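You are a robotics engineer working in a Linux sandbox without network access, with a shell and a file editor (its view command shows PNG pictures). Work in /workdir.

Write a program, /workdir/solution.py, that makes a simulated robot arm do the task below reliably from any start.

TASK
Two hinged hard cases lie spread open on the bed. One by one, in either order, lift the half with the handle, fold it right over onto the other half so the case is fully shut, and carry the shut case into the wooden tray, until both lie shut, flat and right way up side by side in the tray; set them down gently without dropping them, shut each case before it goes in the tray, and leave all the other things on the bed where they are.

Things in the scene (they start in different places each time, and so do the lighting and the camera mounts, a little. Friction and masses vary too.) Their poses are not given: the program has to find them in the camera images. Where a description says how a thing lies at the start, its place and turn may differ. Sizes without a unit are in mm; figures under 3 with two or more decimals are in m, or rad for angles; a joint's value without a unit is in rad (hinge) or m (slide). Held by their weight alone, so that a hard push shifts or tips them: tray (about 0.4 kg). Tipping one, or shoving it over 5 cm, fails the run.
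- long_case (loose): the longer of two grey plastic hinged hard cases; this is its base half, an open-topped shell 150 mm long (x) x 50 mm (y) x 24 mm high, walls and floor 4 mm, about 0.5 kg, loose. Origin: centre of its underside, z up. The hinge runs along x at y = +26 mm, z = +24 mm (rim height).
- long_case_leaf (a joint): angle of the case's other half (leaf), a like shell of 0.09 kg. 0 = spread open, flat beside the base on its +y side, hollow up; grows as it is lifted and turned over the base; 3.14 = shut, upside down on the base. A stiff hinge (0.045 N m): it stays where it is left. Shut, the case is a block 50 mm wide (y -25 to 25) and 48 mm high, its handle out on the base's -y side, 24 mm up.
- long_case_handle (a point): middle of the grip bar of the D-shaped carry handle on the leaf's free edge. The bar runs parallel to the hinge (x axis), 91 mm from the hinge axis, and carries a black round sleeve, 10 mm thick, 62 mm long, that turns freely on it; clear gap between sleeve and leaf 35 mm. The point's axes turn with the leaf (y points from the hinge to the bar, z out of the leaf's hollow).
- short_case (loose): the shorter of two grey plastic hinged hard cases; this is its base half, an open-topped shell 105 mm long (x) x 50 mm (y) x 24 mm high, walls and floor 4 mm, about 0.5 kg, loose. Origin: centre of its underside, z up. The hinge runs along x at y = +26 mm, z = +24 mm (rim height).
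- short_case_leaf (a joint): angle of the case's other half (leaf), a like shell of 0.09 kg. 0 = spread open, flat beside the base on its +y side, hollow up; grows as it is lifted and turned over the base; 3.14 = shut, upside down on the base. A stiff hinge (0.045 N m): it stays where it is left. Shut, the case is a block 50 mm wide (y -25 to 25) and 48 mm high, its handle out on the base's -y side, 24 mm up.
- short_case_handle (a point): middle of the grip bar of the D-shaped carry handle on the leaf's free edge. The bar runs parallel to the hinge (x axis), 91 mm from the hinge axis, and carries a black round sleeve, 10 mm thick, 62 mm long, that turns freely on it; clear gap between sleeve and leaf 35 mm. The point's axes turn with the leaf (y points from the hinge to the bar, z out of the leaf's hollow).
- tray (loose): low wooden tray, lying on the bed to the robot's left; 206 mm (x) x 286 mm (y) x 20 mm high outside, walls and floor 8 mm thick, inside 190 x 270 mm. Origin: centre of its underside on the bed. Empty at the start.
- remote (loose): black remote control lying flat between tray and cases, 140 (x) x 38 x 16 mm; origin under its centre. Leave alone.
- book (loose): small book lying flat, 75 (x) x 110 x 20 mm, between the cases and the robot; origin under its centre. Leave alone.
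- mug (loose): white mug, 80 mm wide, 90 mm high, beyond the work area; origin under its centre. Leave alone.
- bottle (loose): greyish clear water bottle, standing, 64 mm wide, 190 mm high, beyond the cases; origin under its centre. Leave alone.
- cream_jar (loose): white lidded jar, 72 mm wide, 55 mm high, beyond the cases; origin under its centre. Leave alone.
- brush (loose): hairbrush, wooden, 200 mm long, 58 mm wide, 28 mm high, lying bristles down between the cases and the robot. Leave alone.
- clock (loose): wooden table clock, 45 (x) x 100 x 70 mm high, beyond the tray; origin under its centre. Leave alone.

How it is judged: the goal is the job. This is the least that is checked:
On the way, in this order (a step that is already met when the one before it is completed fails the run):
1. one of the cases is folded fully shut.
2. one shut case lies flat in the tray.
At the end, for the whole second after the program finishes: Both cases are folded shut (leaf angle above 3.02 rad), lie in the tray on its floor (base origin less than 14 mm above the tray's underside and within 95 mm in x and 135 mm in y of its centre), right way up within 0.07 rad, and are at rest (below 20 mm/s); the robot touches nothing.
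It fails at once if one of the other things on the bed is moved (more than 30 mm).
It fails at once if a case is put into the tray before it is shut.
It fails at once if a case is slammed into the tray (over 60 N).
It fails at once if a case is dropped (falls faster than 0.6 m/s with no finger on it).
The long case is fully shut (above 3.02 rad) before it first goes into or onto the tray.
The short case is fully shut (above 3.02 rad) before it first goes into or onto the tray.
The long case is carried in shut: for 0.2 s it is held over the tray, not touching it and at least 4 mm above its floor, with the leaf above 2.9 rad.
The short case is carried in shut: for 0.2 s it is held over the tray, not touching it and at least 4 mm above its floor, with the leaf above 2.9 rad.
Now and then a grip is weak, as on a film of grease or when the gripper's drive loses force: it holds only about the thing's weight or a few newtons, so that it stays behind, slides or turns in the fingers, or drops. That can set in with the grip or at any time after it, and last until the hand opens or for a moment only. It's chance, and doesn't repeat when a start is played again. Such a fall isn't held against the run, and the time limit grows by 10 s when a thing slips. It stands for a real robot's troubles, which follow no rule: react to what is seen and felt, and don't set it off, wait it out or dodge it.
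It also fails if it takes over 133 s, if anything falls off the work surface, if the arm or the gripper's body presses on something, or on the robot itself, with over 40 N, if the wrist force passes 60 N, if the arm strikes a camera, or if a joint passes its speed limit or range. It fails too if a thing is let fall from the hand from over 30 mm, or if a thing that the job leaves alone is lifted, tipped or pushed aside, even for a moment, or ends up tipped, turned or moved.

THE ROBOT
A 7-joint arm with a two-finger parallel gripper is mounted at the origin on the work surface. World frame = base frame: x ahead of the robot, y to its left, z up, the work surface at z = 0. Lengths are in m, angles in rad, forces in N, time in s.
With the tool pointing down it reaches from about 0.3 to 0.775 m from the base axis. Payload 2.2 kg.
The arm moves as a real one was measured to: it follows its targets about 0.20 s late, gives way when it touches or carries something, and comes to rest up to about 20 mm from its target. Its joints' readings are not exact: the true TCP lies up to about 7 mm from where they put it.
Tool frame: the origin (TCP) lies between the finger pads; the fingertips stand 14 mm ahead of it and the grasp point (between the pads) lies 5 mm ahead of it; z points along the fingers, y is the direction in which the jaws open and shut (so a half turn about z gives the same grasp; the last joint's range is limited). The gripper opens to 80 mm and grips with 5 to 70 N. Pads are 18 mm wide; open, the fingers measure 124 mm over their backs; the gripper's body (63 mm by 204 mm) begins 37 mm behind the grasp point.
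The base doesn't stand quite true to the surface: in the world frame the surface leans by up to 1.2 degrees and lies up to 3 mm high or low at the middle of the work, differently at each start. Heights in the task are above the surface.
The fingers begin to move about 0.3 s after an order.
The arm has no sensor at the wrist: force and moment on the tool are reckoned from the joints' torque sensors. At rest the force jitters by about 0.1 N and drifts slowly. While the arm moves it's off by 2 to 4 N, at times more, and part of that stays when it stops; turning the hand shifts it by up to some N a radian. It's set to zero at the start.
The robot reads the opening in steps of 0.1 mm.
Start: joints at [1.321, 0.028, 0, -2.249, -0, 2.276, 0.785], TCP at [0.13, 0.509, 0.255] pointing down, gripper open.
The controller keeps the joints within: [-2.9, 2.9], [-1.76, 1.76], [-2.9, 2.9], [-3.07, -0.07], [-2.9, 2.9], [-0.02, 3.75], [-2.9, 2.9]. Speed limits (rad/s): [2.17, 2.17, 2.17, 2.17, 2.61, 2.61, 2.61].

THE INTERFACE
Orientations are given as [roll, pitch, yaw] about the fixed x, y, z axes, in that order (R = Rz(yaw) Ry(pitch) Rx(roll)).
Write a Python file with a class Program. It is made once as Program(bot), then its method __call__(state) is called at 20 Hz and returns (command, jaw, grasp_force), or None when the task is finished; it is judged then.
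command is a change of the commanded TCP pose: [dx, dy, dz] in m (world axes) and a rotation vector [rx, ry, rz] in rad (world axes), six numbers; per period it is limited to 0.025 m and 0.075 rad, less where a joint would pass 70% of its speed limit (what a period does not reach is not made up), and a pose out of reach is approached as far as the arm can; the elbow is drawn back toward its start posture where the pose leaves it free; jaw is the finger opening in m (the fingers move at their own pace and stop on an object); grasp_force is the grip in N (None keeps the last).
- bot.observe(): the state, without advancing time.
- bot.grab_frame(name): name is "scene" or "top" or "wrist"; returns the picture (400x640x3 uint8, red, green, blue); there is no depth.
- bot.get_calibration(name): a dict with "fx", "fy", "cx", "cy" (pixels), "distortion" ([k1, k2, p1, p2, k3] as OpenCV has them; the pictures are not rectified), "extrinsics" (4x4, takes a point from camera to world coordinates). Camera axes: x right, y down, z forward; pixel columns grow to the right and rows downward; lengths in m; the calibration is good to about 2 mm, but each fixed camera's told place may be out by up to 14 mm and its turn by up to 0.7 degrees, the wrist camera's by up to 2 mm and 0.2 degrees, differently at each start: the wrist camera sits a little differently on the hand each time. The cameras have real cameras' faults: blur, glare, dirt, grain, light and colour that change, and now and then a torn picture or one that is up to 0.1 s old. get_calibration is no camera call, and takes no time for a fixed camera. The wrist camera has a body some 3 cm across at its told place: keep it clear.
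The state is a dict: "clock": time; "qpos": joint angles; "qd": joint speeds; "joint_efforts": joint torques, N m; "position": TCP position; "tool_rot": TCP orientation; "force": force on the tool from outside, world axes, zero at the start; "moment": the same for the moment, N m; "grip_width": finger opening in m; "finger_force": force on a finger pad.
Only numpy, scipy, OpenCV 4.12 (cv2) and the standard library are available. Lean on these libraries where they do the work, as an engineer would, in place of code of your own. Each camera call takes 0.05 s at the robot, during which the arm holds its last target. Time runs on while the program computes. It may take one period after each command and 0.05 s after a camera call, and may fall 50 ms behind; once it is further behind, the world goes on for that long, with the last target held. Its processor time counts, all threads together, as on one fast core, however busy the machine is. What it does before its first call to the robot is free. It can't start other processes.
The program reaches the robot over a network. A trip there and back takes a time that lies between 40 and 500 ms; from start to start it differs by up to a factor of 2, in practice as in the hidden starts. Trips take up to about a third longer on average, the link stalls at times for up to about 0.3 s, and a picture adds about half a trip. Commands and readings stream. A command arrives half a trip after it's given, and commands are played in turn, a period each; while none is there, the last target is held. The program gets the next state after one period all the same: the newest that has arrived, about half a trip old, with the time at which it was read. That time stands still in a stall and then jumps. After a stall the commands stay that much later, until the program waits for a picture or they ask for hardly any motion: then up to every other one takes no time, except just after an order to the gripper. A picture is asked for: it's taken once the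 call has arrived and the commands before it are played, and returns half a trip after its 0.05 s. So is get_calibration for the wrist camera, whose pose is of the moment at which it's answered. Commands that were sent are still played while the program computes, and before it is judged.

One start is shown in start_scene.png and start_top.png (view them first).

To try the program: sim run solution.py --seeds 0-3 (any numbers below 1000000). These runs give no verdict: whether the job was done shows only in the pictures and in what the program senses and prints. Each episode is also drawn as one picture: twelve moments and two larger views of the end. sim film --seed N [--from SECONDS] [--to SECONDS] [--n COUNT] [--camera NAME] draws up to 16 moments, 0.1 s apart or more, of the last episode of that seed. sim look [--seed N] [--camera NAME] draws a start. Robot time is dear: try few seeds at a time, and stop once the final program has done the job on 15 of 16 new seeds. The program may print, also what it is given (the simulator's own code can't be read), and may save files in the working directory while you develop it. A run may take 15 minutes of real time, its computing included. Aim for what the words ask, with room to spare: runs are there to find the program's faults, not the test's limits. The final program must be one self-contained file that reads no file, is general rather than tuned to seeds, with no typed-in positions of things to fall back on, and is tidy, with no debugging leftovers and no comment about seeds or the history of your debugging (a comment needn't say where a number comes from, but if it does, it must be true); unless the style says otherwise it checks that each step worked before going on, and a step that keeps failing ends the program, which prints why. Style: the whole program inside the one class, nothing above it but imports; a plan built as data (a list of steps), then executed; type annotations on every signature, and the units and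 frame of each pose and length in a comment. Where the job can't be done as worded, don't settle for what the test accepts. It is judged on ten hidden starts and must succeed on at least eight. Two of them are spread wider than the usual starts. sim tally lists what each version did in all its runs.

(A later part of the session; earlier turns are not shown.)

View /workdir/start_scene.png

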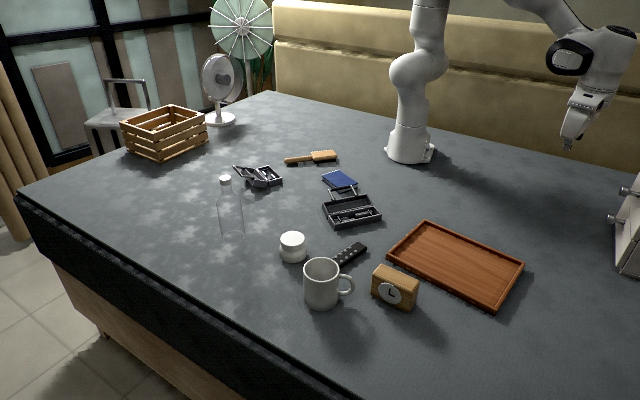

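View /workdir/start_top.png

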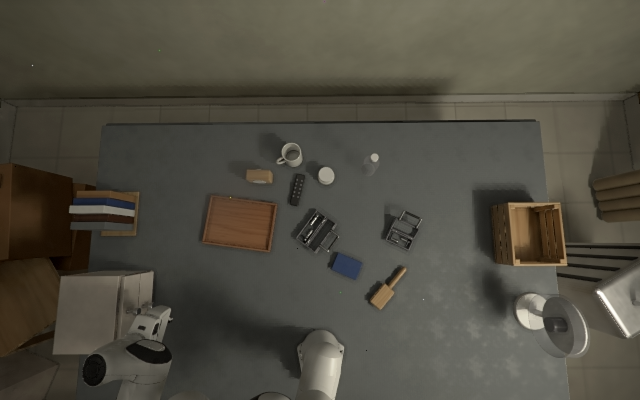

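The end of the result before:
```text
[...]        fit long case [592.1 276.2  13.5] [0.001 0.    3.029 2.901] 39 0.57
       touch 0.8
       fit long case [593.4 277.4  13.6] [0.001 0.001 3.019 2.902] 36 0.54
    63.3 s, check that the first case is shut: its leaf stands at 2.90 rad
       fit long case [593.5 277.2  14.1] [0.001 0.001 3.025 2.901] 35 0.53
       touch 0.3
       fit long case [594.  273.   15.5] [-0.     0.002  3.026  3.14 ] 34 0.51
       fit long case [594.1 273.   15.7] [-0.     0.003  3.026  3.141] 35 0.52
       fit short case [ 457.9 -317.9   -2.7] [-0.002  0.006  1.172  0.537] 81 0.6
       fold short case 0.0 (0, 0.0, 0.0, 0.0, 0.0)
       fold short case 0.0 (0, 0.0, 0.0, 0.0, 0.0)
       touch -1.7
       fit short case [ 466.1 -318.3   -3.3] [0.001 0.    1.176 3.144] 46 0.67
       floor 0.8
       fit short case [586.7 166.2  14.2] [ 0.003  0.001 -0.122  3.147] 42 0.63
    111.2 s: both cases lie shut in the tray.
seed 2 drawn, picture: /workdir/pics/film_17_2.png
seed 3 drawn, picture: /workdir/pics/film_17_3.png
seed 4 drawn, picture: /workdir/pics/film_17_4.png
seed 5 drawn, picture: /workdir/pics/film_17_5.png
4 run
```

```bash
cd /workdir && python3 dev/show.py 5:1,4,5,6,12,13 4:3,5,6,8 3:3,6 && python3 -c "
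import cv2,numpy as np,pickle
o=[s[1][:,:,::-1] for k in (2,4,5) for s in pickle.load(open(f'dev/d/run{k}.pkl','rb'))['S'] if s[4]=='inhand']
cv2.imwrite('m2.png',np.vstack([np.hstack(o[:3]),np.hstack(o[3:6])]))"
```

View /workdir/m.png

View /workdir/m2.png

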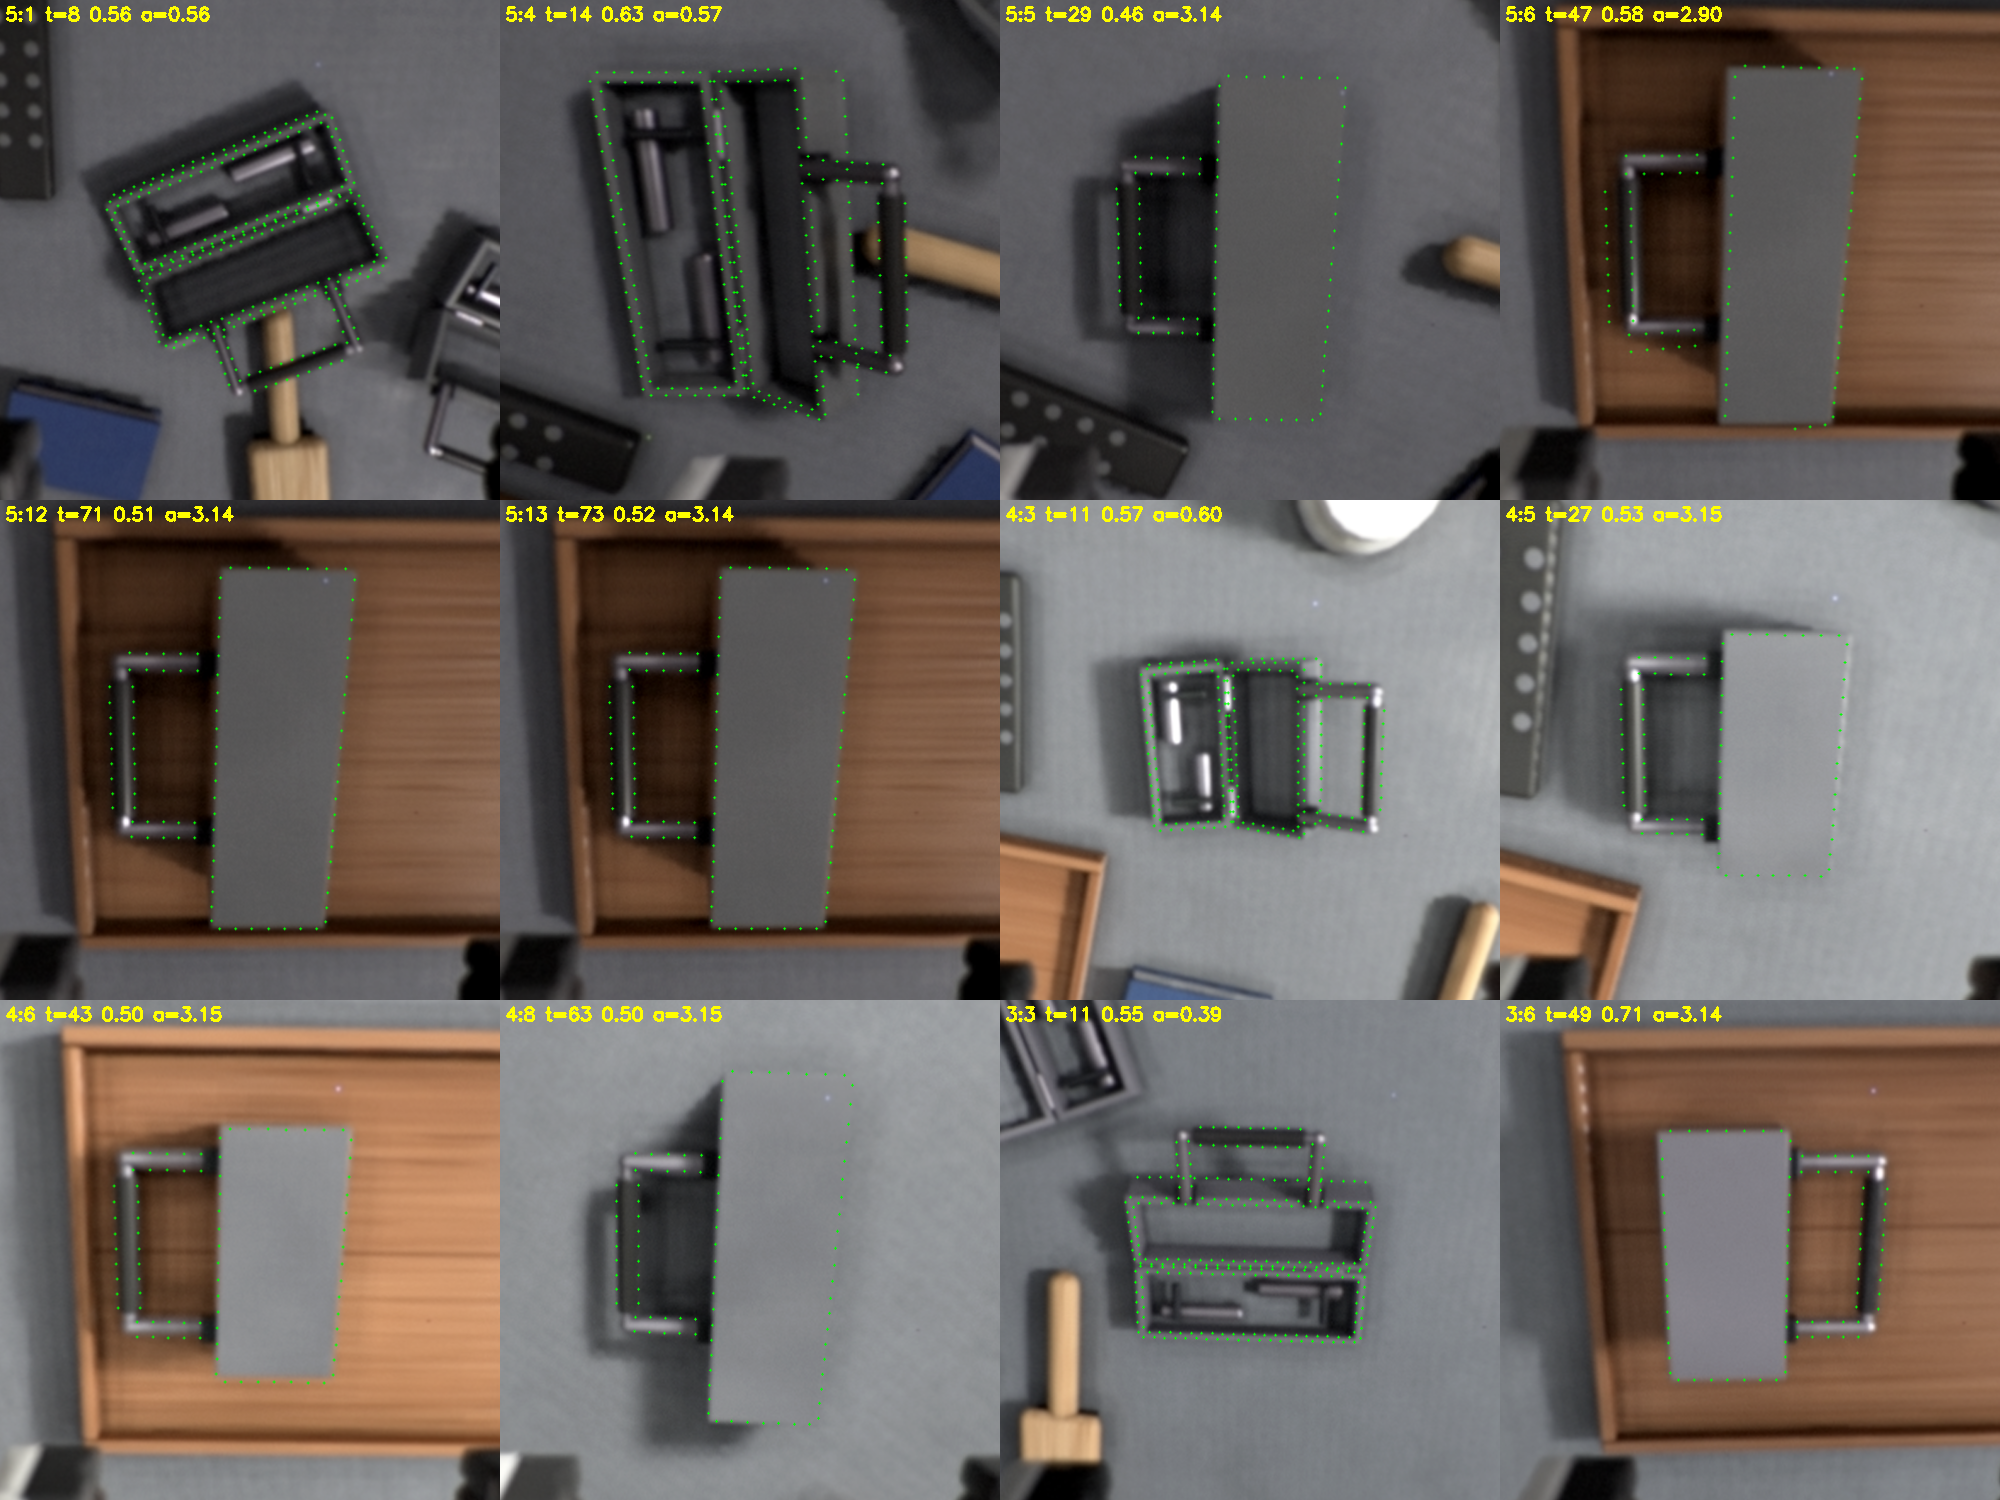

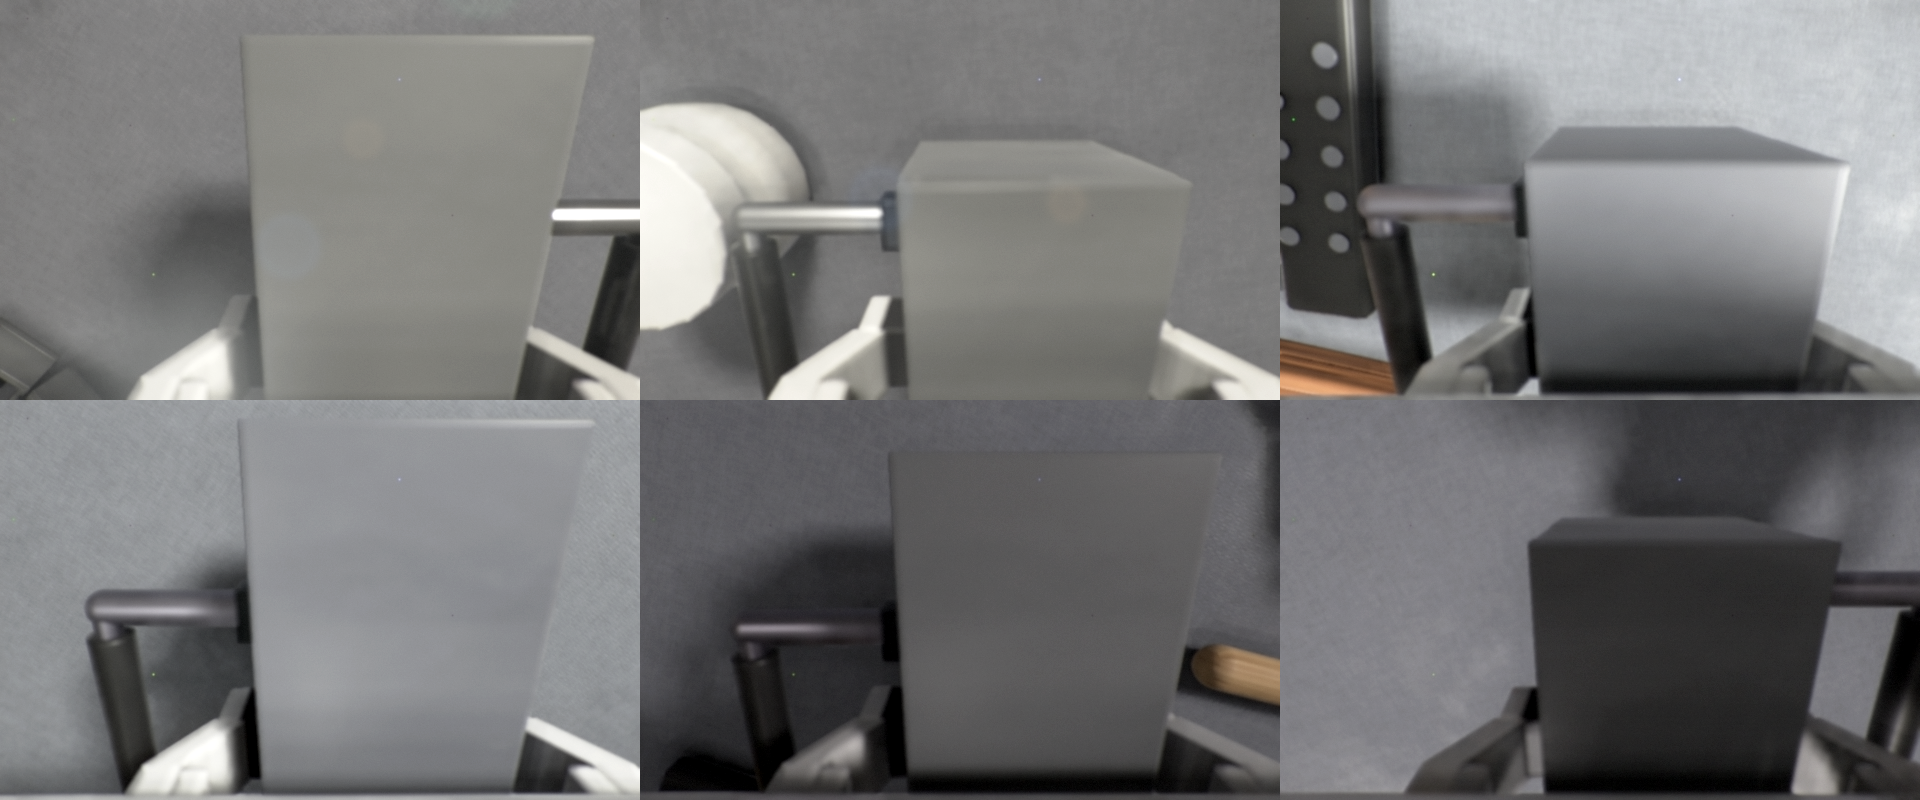

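```bash
cd /workdir && python3 - <<'E'
import sys; sys.path.insert(0,'dev'); from ed import F
f=F('solution.py')
f.rep('''        """The edge field of a wrist picture, in which faint sharp edges count for more than soft shadows."""''','''        """The edge field of a wrist picture. Faint sharp edges count for more than soft shadows, and of wooden
        things only the outline counts."""''')
f.rep('''/ 0.3, 0.1, 1)
        return field
''','''/ 0.3, 0.1, 1)
        field[..., 2] *= cv2.erode(view.warm, np.ones((5, 5), np.uint8)) < 0.35
        outline = cls._edge_field(-view.warm, 0.03)
        return np.where(outline[..., 2:] > np.maximum(field[..., 2:], 0.5), outline, field)
''')
f.rep('''    def _view(self, camera: str, picture: np.ndarray, calibration: dict) -> View:
''','''    def _view(self, camera: str, picture: np.ndarray, calibration: dict, shrink: int = 1) -> View:
''')
f.rep('''        colour = cv2.GaussianBlur(colour, (0, 0), 0.7) + 12
''','''        colour = cv2.resize(colour, None, fx=1 / shrink, fy=1 / shrink, interpolation=cv2.INTER_AREA)
        colour = cv2.GaussianBlur(colour, (0, 0), 0.7) + 12
        lens[:2] = (lens[:2] + [0, 0, (1 - shrink) / 2]) / shrink
''').rep('self.FINGER_ROW if camera == "wrist" else picture.shape[0] - 4','self.FINGER_ROW // shrink if camera == "wrist" else len(colour) - 4')
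f.rep('''    class Solid(NamedTuple):''','''    class Fit(NamedTuple):
        pose: np.ndarray  # body pose
        evidence: float  # summed edge strength above chance
        strength: float  # mean edge strength, 0 to 1

    class Solid(NamedTuple):''')
f.rep('''                  spread: np.ndarray) -> tuple[np.ndarray, ...]:
        """Refines each guessed body pose. Gives the best one, its evidence and its mean edge strength."""''','''                  spread: np.ndarray) -> Fit:
        """Refines each guessed body pose and gives the best fit."""
        if not guesses:
            return self.Fit(np.zeros(7), -np.inf, 0.0)''')
f.rep('''        return poses[best], evidence[best], strength[best]
''','''        return self.Fit(poses[best], evidence[best], strength[best])

    @staticmethod
    def _likelier(expected: Fit, other: Fit) -> Fit:
        """The expected fit, unless the other is clearly better."""
        return other if other.evidence > 1.25 * expected.evidence + 2 and other.strength > expected.strength else expected

    def _fit_near(self, view: View, case: Body) -> Fit:
        """Fits a case that lies close to its last known pose."""
        field, pose = self._sharp_edges(view), case.pose.copy()
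        level = np.abs(pose[3:5]).max() < self.LEVEL
        pose[3:5] *= not level
        if pose[6] < self.COVERED_ANGLE:
            poses = self._varied(pose, (-0.025, 0, 0.025), pose[6] + np.arange(-0.25, 0.26, 0.05), (-0.002, 0.002))
            return self._best_fit(view, field, case, self._scan(view, field, case, poses, 0.0165, 0.0015, 6), self.NEW_SPREAD)
        return self._likelier(*(self._best_fit(
            view, field, case, self._scan(view, field, case, self._varied(pose, np.arange(-0.1, 0.11, 0.02), angles), 0.021, 0.0015, 3),
            self.SHUT_SPREAD if level else self.TILTED_SPREAD) for angles in ([np.pi], [2.9, 2.75, 2.6])))

    def _fit_loose(self, view: View, case: Body) -> Fit:
        """Fits a case that got away near its last known pose: open to any angle, or shut and flat, or shut and tilted."""
        field, pose = self._sharp_edges(view), case.pose * [1, 1, 1, 0, 0, 1, 1]

        def fit(poses: np.ndarray, half: float, spread: np.ndarray) -> "Program.Fit":
            return self._best_fit(view, field, case, self._scan(view, field, case, poses, half, 0.002, 5), spread)

        flat = fit(self._varied(pose, np.arange(-0.5, 0.51, 0.04), [np.pi], [0.004]), 0.07, self.SHUT_SPREAD * [1, 1, 2, 1, 1, 1, 1])
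        if flat.strength > self.GOOD_FIT:  # then the case is about there, however it lies
            pose = np.array([*flat.pose[:2], *pose[2:5], *flat.pose[5:]])
        slopes = np.arange(-0.3, 0.31, 0.1)
        tilted = [pose + [0, 0, 0.004 + abs(pitch) * case.size[0] / 2 + abs(roll) * case.size[1] / 2, roll, pitch, 0, 0]
                  for roll, pitch in itertools.product(2 * slopes, slopes)]
        tilted = np.vstack([self._varied(guess, (-0.04, 0, 0.04), [np.pi]) for guess in tilted])
        ajar = np.vstack([self._varied(guess * [1, 1, 1, 0, 0, 1, 1], (-0.06, 0, 0.06), np.arange(0, 2.95, 0.06))
                          for guess in (pose, case.pose)])
        return self._likelier(self._likelier(flat, fit(tilted, 0.02, self.TILTED_SPREAD)), fit(ajar, 0.016, self.NEW_SPREAD))

    def _slide_in_hand(self, view: View, case: Body, half_turns: int) -> tuple[float, float]:
        """How far a carried case has slid down between the pads (m) and turned between them (rad)."""
        field, hand = self._sharp_edges(view), self._hand()
        fits = []
        for slides, pitches in ((np.arange(-0.004, 0.007, 0.001), (-0.1, -0.05, 0, 0.05, 0.1)),
                                (np.arange(0.0, 0.036, 0.002), np.arange(-0.6, 0.61, 0.1))):
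            turns = [Rotation.from_euler("xyz", hand[[4, 5, 3]]) * Rotation.from_euler("yz", [pitch, -half_turns * np.pi])
                     for pitch in pitches]
            poses = np.array([[*(hand[:3] - turn.apply(self.CASE_GRIP + [0, 0, slide])), *turn.as_euler("xyz"), np.pi]
                              for slide, turn in itertools.product(slides, turns)])
            pose, = self._scan(view, field, case, poses, 0.006, 0.001, 1)
            fits.append(self.Fit(pose, *(part[0] for part in self._support(view, field, case, pose[None]))))
        pose = self._likelier(*fits).pose
        self.dbg = fits
        return hand[2] - self.CASE_GRIP[2] * np.cos(pose[4]) - pose[2], abs(pose[4])
''')
f.rep("    LOOSE_SPREAD = np.array([0.03, 0.03, 0.020, 0.200, 0.200, 0.3, 0.2])","    TILTED_SPREAD = np.array([0.02, 0.02, 0.008, 0.100, 0.100, 0.2, 0.015])")
f.rep("    GOOD_FIT = 0.42 ","    GOOD_FIT = 0.38 ").rep("self.GOOD_FIT + 0.08]","self.GOOD_FIT + 0.08]")
f.between("        field = self._sharp_edges(view)\n        if np.abs(case.pose[3:5])","    def _make_room",'''        fit = self._fit_near(view, case)
        if fit.strength < self.GOOD_FIT:
            case.loose = True
            raise self.Setback("its shape does not fit the wrist picture")
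        case.pose = fit.pose

    def _search_case(self, case: Body) -> Action:
        """Finds a case again that got away."""
        view = yield from self._look(case.pose[:3], self.SURVEY_Z - 0.04, self.goal[3])
        fit = self._fit_loose(view, case)
        if fit.strength < self.GOOD_FIT:
            raise self.Setback("it is not to be found again")
        case.pose, case.loose = fit.pose, False

''')
f.between("        fits = []\n        for case in (case for","        self.mapped += self._footprint",'''        fits = []
        for case in (case for case in self.cases if case.pose is None):
            guesses = [pose for pose in self._guess_open_case(view, field, case, centre)
                       if self._distance(pose[:3] + [0, 0, 0.02], known) > 0.02]
            fits.append((self._best_fit(view, field, case, guesses, self.NEW_SPREAD), case))
        fit, case = max(fits, key=lambda pair: max(pair[0].evidence, 0) * pair[0].strength)
        if fit.strength < self.GOOD_FIT + 0.08:
            self.barren.append(self.Solid(spot, np.eye(3), np.full(3, 0.03), 0.03))
            raise self.Setback("there is none where the top picture is busiest")
        case.pose = fit.pose
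''')
f.rep('''        picture = self.bot.grab_frame("wrist")
        self.state = self.bot.observe()
        return self._view("wrist", picture, {**self.wrist, "extrinsics": self._tool_frame() @ self.wrist_mount})''','''        return self._wrist_view()

    def _wrist_view(self, shrink: int = 1) -> View:
        """A wrist picture, made shrink times smaller. The arm must be at rest."""
        picture = self.bot.grab_frame("wrist")
        self.state = self.bot.observe()
        return self._view("wrist", picture, {**self.wrist, "extrinsics": self._tool_frame() @ self.wrist_mount}, shrink)''')
f.between("        self.trim[2] += self.SAG","        print(\"   floor",'''        self.trim[2] += self.SAG
        self.goal[2] -= self.SAG
        try:
            yield from self._move([route[1]], 0.12)
            yield from self._settle()
            self._check_hold(case, half_turns, most_slide=0.007)
            self.goal[:2], self.trim[:2] = self.goal[:2] + self.trim[:2], 0
            yield from self._move([*route[1:-1], route[-1] + [0, 0, 0.042, 0, 0, 0]], 0.25, 1.1)
            yield from self._trim()
            self._check_hold(case, half_turns, most_slide=0.011)
        except self.Setback:
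            yield from self._rescue(case, route, half_turns)
            raise
        case.pose = slot
        yield from self._move([route[-1] + [0, 0, 0.018 + self.slide, 0, 0, 0]], 0.1)
        yield from self._lower_onto([route[-1] + [0, 0, self.slide, 0, 0, 0]], 0.04)
''')
f.rep("        case.pose, case.loose = slot, False\n        yield from self._move([route[-1] + [0, 0, 0.04, 0, 0, 0]], 0.15)\n",'''        case.loose = False
        yield from self._move([route[-1] + [0, 0, 0.04, 0, 0, 0]], 0.15)

    def _check_hold(self, case: Body, half_turns: int, most_slide: float) -> None:
        """Looks whether the case has slid more than most_slide (m) or has turned in the fingers."""
        slide, turn = self._slide_in_hand(self._wrist_view(shrink=4), case, half_turns)
        print("   hold", round(slide * 1e3, 1), round(turn, 2), [(round(d[1]), round(d[2], 2)) for d in self.dbg], round(self.state["finger_force"]))
        self.slide = max(slide, 0.0)
        if slide > most_slide or turn > 0.25:
            raise self.Setback(f"it has slid {1000 * slide:.0f} mm and turned {turn:.1f} rad in the fingers")

    def _rescue(self, case: Body, route: np.ndarray, half_turns: int) -> Action:
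        """After a slip on a route: notes where the case fell or, if it is still held, puts it back where it lay."""
        slipped_at, self.held_width = self._hand(), 0.0
        yield from self._wait(0.4, "grip_width", 0.0003)
        if self.state["grip_width"] < 0.02:
            case.pose = np.array([*slipped_at[:2], case.pose[2], 0, 0, slipped_at[3] - half_turns * np.pi, np.pi])
            return
        passed = 1 + np.linalg.norm(route[1:-1, :2] - self.goal[:2], axis=1).argmin()
        raised = route + [0, 0, self.slide, 0, 0, 0]
        yield from self._move([*raised[passed:0:-1], raised[0] + [0, 0, 0.03, 0, 0, 0]], 0.2, 1.1)
        yield from self._lower_onto([raised[0]], 0.04)
''')
f.rep("        self.held_width = 0.0  # m, of","        self.slide = 0.0  # of the carried case between the pads, m\n        self.held_width = 0.0  # m, of")
f.rep('''        case.loose = True
        yield from self._grip(self.CASE_WIDTH''','''        case.loose, self.slide = True, 0.0
        yield from self._grip(self.CASE_WIDTH''')
f.rep('''        self.held_width = self.state["grip_width"]
''','''        if self.state["finger_force"] < force / 2:
            raise self.Setback(f"the grip is only {self.state['finger_force']:.0f} N")
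        self.held_width = self.state["grip_width"]
''')
f.rep("(0.045, 0.07, 0.11, 0.21)","(0.062, 0.085, 0.12, 0.21)").rep("np.array([0.0, 0.065, 0.0])","np.array([0.0, 0.062, 0.0])")
f.save()
f=F('dev/wrap.py')
f.rep("def _view(s,cam,pic,cal):","def _view(s,cam,pic,cal,shrink=1):").rep("s.state,s.stepname)); return super()._view(cam,pic,cal)","s.state,s.stepname if shrink==1 else 'inhand')); return super()._view(cam,pic,cal,shrink)")
f.between("    def _best_fit","    def _plan_fold",'''    def note(s,body,r,kind):
        s.F.append((len(s.S)-1,body.name,tuple(r),None if body.pose is None else body.pose.copy(),kind))
        if VERB: print('   fit',len(s.F)-1,kind,body.name,(r[0][:3]*1e3).round(1),r[0][3:],np.round(r[1]),round(r[2],2))
        return r
    def _best_fit(s,view,g,body,guesses,spread):
        r=super()._best_fit(view,g,body,guesses,spread)
        return s.note(body,r,'new') if body.pose is None or not body.hinged else r
    def _fit_near(s,v,c): return s.note(c,super()._fit_near(v,c),'near')
    def _fit_loose(s,v,c): return s.note(c,super()._fit_loose(v,c),'loose')
''').save()
E
cat > dev/t6.py <<'E'
exec(open('dev/tv.py').read())
import glob
bodies={n:P._case(n,l) for n,l in P.CASE_LENGTHS.items()}
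lik=P._likelier; log=[]
def spy(a,b): log.append((round(a[1]),round(a[2],2),round(b[1]),round(b[2],2))); return lik(a,b)
P._likelier=spy
for s in sys.argv[1:]:
    d=pickle.load(open(f'dev/d/run{s}.pkl','rb')); seen=set()
    for i,(k,name,r,prev,sp) in enumerate(d['F']):
        if name=='tray' or prev is None or k in seen: continue
        seen.add(k); cam,im,c,st,step=d['S'][k]; v=P._view(cam,im,c); b=bodies[name]; b.pose=prev.copy(); log.clear()
        f=P._fit_near(v,b); l1=list(log); log.clear()
        b.pose=r[0]+([.03,-.02,0,0,0,.15,0] if prev[6]>2.6 else [.006,-.006,0,0,0,.03,0]); b.pose[6]=np.pi; t=time.time(); g=P._fit_loose(v,b); t=time.time()-t
        print(s,i,'near',((f[0]-r[0])[:3]*1e3).round(1),f[0][6].round(2),round(f[2],2),l1,'| loose',((g[0]-f[0])[:3]*1e3).round(1),g[0][[3,4,6]].round(2),log,round(t,1))
        if k+1<len(d['S']) and d['S'][k+1][4]=='inhand':
            cam,im,c,st,_=d['S'][k+1]; v=P._view(cam,im,c,4); P.state=st; P.goal=np.zeros(6); ht=round((P._hand()[3]-r[0][5])/np.pi); log.clear(); t=time.time()
            a=P._slide_in_hand(v,b,ht); t=time.time()-t; Program.CASE_GRIP=np.array([0,0,.011]); a2=P._slide_in_hand(v,b,ht); Program.CASE_GRIP=np.array([0,0,.025])
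            print('      inhand',np.array(a),'offset14',np.array(a2),log,round(t,2))
E
for s in 2 3 4 5; do OMP_NUM_THREADS=1 python3 dev/t6.py $s > dev/o$s.txt 2>&1 & done; wait; cat dev/o[2345].txt | sed 's/np.float64//g'
```

```text
2 4 near [0. 0. 0.] 0.4 0.63 [] | loose [0. 0. 0.] [ 0.  -0.   0.4] [(30, (0.49), 30, (0.63)), (30, (0.49), 105, (0.63))] 2.9
2 5 near [ 0. -0.  0.] 3.15 0.83 [(70, (0.83), 31, (0.48))] | loose [ 0.1 -0.1  0.4] [ 0.   -0.    3.15] [(70, (0.84), 70, (0.84)), (70, (0.84), 31, (0.49))] 2.7
      inhand [0.002 0.054] offset14 [0.018 0.104] [(9, (0.37), 10, (0.37)), (5, (0.17), 10, (0.37))] 0.35
2 6 near [-0.1 -0.1 -0.4] 3.15 0.72 [(57, (0.72), 45, (0.63))] | loose [0.  0.  0.1] [ 0.   -0.    3.15] [(57, (0.73), 57, (0.73)), (57, (0.73), 45, (0.63))] 2.8
2 7 near [0. 0. 0.] 0.24 0.71 [] | loose [-0.1 -0.   0.1] [-0.    0.    0.24] [(29, (0.52), 34, (0.54)), (29, (0.52), 115, (0.71))] 2.2
2 8 near [0. 0. 0.] 3.14 0.74 [(53, (0.74), 22, (0.42))] | loose [-0.2 -0.   1.4] [-0.   -0.    3.14] [(53, (0.74), 53, (0.75)), (53, (0.74), 30, (0.38))] 2.3
      inhand [0.001 0.004] offset14 [0.025 0.604] [(10, (0.4), 11, (0.49)), (6, (0.27), 11, (0.49))] 0.35
2 9 near [0.  0.1 0.3] 3.14 0.66 [(45, (0.66), 28, (0.49))] | loose [ 0.  -0.   0.1] [0.   0.   3.15] [(45, (0.66), 45, (0.67)), (45, (0.66), 38, (0.6))] 2.9
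3 4 near [-0. -0. -0.] 0.43 0.68 [] | loose [0. 0. 0.] [-0.01 -0.01  0.43] [(34, (0.58), 36, (0.57)), (34, (0.58), 99, (0.68))] 2.1
3 5 near [-0. -0. -0.] 3.14 0.74 [(53, (0.74), 27, (0.47))] | loose [0.5 0.5 1.9] [-0.   -0.    3.14] [(53, (0.74), 54, (0.76)), (53, (0.74), 26, (0.47))] 2.6
      inhand [0.002 0.06 ] offset14 [0.016 0.01 ] [(10, (0.36), 10, (0.37)), (5, (0.19), 10, (0.37))] 0.32
3 6 near [ 0.3  0.1 -0.1] 3.14 0.68 [(47, (0.68), 42, (0.63))] | loose [0.2 0.1 0.8] [-0.   -0.    3.14] [(48, (0.69), 49, (0.7)), (48, (0.69), 42, (0.63))] 2.6
3 7 near [ 0. -0.  0.] 0.37 0.66 [] | loose [ 0.  -0.   0.1] [ 0.01 -0.01  0.37] [(32, (0.51), 34, (0.53)), (32, (0.51), 117, (0.66))] 2.6
3 8 near [-0.   0.1 -0.1] 3.15 0.79 [(64, (0.79), 25, (0.43))] | loose [0.1 0.  0.9] [ 0.   -0.    3.15] [(65, (0.8), 67, (0.81)), (65, (0.8), 66, (0.81))] 3.6
      inhand [0.003 0.054] offset14 [0.014 0.004] [(18, (0.61), 19, (0.63)), (9, (0.39), 19, (0.63))] 0.51
3 9 near [ 0.7 -0.   1. ] 3.14 0.72 [(58, (0.72), 33, (0.51))] | loose [0.2 0.  0.9] [0.   0.   3.15] [(57, (0.72), 56, (0.72)), (57, (0.72), 48, (0.64))] 4.1
4 4 near [ 0. -0.  0.] 0.6 0.65 [] | loose [-0.  0. -0.] [ 0.  -0.   0.6] [(21, (0.42), 27, (0.47)), (21, (0.42), 94, (0.65))] 2.8
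4 5 near [0. 0. 0.] 3.15 0.53 [(33, (0.53), 22, (0.43))] | loose [ 0.1 -0.  -0.3] [ 0.   -0.    3.15] [(33, (0.53), 35, (0.55)), (33, (0.53), 36, (0.57))] 2.5
      inhand [0.001 0.056] offset14 [0.016 0.106] [(14, (0.51), 13, (0.48)), (7, (0.3), 13, (0.48))] 0.36
4 6 near [ 1.7 -0.3 -1.6] 3.15 0.69 [(48, (0.69), 35, (0.57))] | loose [0.1 0.  0.7] [0.   0.   3.15] [(48, (0.69), 44, (0.67)), (48, (0.69), 39, (0.6))] 2.6
4 7 near [0. 0. 0.] 0.47 0.67 [] | loose [ 0.   0.  -0.1] [0.01 0.01 0.47] [(28, (0.47), 31, (0.64)), (28, (0.47), 113, (0.67))] 2.9
4 8 near [0. 0. 0.] 3.15 0.5 [(33, (0.5), 18, (0.37))] | loose [ 0.  -0.1  0.2] [ 0.   -0.    3.15] [(34, (0.51), 33, (0.5)), (34, (0.51), 28, (0.35))] 2.7
      inhand [0.004 0.111] offset14 [0.018 0.111] [(16, (0.59), 16, (0.59)), (7, (0.3), 16, (0.59))] 0.45
4 9 near [ 0.4  0.  -0.1] 3.14 0.73 [(58, (0.73), 39, (0.56))] | loose [-0.  -0.   0.4] [0.   0.   3.15] [(58, (0.73), 56, (0.71)), (58, (0.73), 51, (0.67))] 3.3
5 4 near [ 0. -0. -0.] 0.57 0.62 [] | loose [-28.1  -6.4   6.4] [0.39 0.01 3.14] [(24, (0.43), 40, (0.64)), (40, (0.64), 104, (0.63))] 2.9
5 5 near [ 0. -0.  0.] 3.14 0.46 [(29, (0.46), 15, (0.34))] | loose [-0.  -0.2  1.1] [0.   0.   3.15] [(29, (0.46), 30, (0.51)), (29, (0.46), 25, (0.33))] 3.4
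      inhand [-0.001  0.039] offset14 [-0.004  0.039] [(10, (0.42), 8, (0.34)), (5, (0.22), 8, (0.34))] 0.4
5 6 near [ 0.7 -5.3  0.8] 3.14 0.6 [(43, (0.6), 38, (0.57))] | loose [4.3 5.1 8.7] [-0.08  0.1   3.14] [(38, (0.57), 58, (0.75)), (58, (0.75), 52, (0.68))] 2.8
5 7 near [ 0.1 -5.6  0.2] 3.14 0.59 [(42, (0.59), 36, (0.55))] | loose [4.9 5.  9.4] [-0.07  0.11  3.14] [(37, (0.54), 58, (0.75)), (58, (0.75), 55, (0.71))] 3.0
5 8 near [ 0.6 -5.7  2.6] 3.14 0.58 [(42, (0.58), 35, (0.53))] | loose [5.  5.1 8.2] [-0.07  0.11  3.14] [(38, (0.55), 55, (0.72)), (55, (0.72), 53, (0.69))] 2.9
5 9 near [-1.  -5.2 -0.5] 3.14 0.58 [(42, (0.58), 40, (0.57))] | loose [ 5.4  4.8 10. ] [-0.07  0.1   3.14] [(39, (0.56), 55, (0.72)), (55, (0.72), 51, (0.67))] 2.9
5 10 near [ 0.5 -5.3  2.5] 3.14 0.6 [(44, (0.6), 36, (0.54))] | loose [0.2 0.1 0.5] [0.   0.   3.14] [(44, (0.6), 56, (0.72)), (44, (0.6), 43, (0.6))] 3.0
5 11 near [ 0.4 -5.2  1.6] 3.14 0.61 [(45, (0.61), 37, (0.55))] | loose [-0.3  3.7  6.9] [-0.    0.    3.14] [(39, (0.57), 48, (0.68)), (39, (0.57), 49, (0.67))] 3.5
5 12 near [ 0.9 -0.1  0.6] 3.14 0.59 [(42, (0.59), 38, (0.56))] | loose [-0.3  3.5  6.7] [-0.    0.    3.14] [(42, (0.6), 53, (0.71)), (42, (0.6), 50, (0.66))] 3.8
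5 13 near [ 0.8 -0.1  0.5] 3.14 0.59 [(42, (0.59), 39, (0.57))] | loose [-0.2  3.5  6.6] [-0.    0.    3.14] [(42, (0.6), 54, (0.73)), (42, (0.6), 48, (0.67))] 2.8
5 14 near [ 0. -0. -0.] 0.54 0.6 [] | loose [ 0.1 -0.1 -0.1] [-0.    0.01  0.53] [(21, (0.43), 32, (0.53)), (32, (0.53), 81, (0.6))] 3.8
5 15 near [0. 0. 0.] 3.14 0.67 [(46, (0.67), 27, (0.48))] | loose [-0.1  0.1  0.7] [ 0.   -0.    3.15] [(46, (0.67), 46, (0.67)), (46, (0.67), 34, (0.55))] 4.0
      inhand [-0.     0.005] offset14 [0.014 0.005] [(14, (0.47), 14, (0.47)), (7, (0.23), 14, (0.47))] 0.45
5 16 near [ 0.8 -0.5  1.3] 3.14 0.71 [(50, (0.71), 58, (0.79))] | loose [0.1 0.  0.4] [0.   0.   3.14] [(49, (0.7), 58, (0.8)), (49, (0.7), 58, (0.79))] 3.3
```

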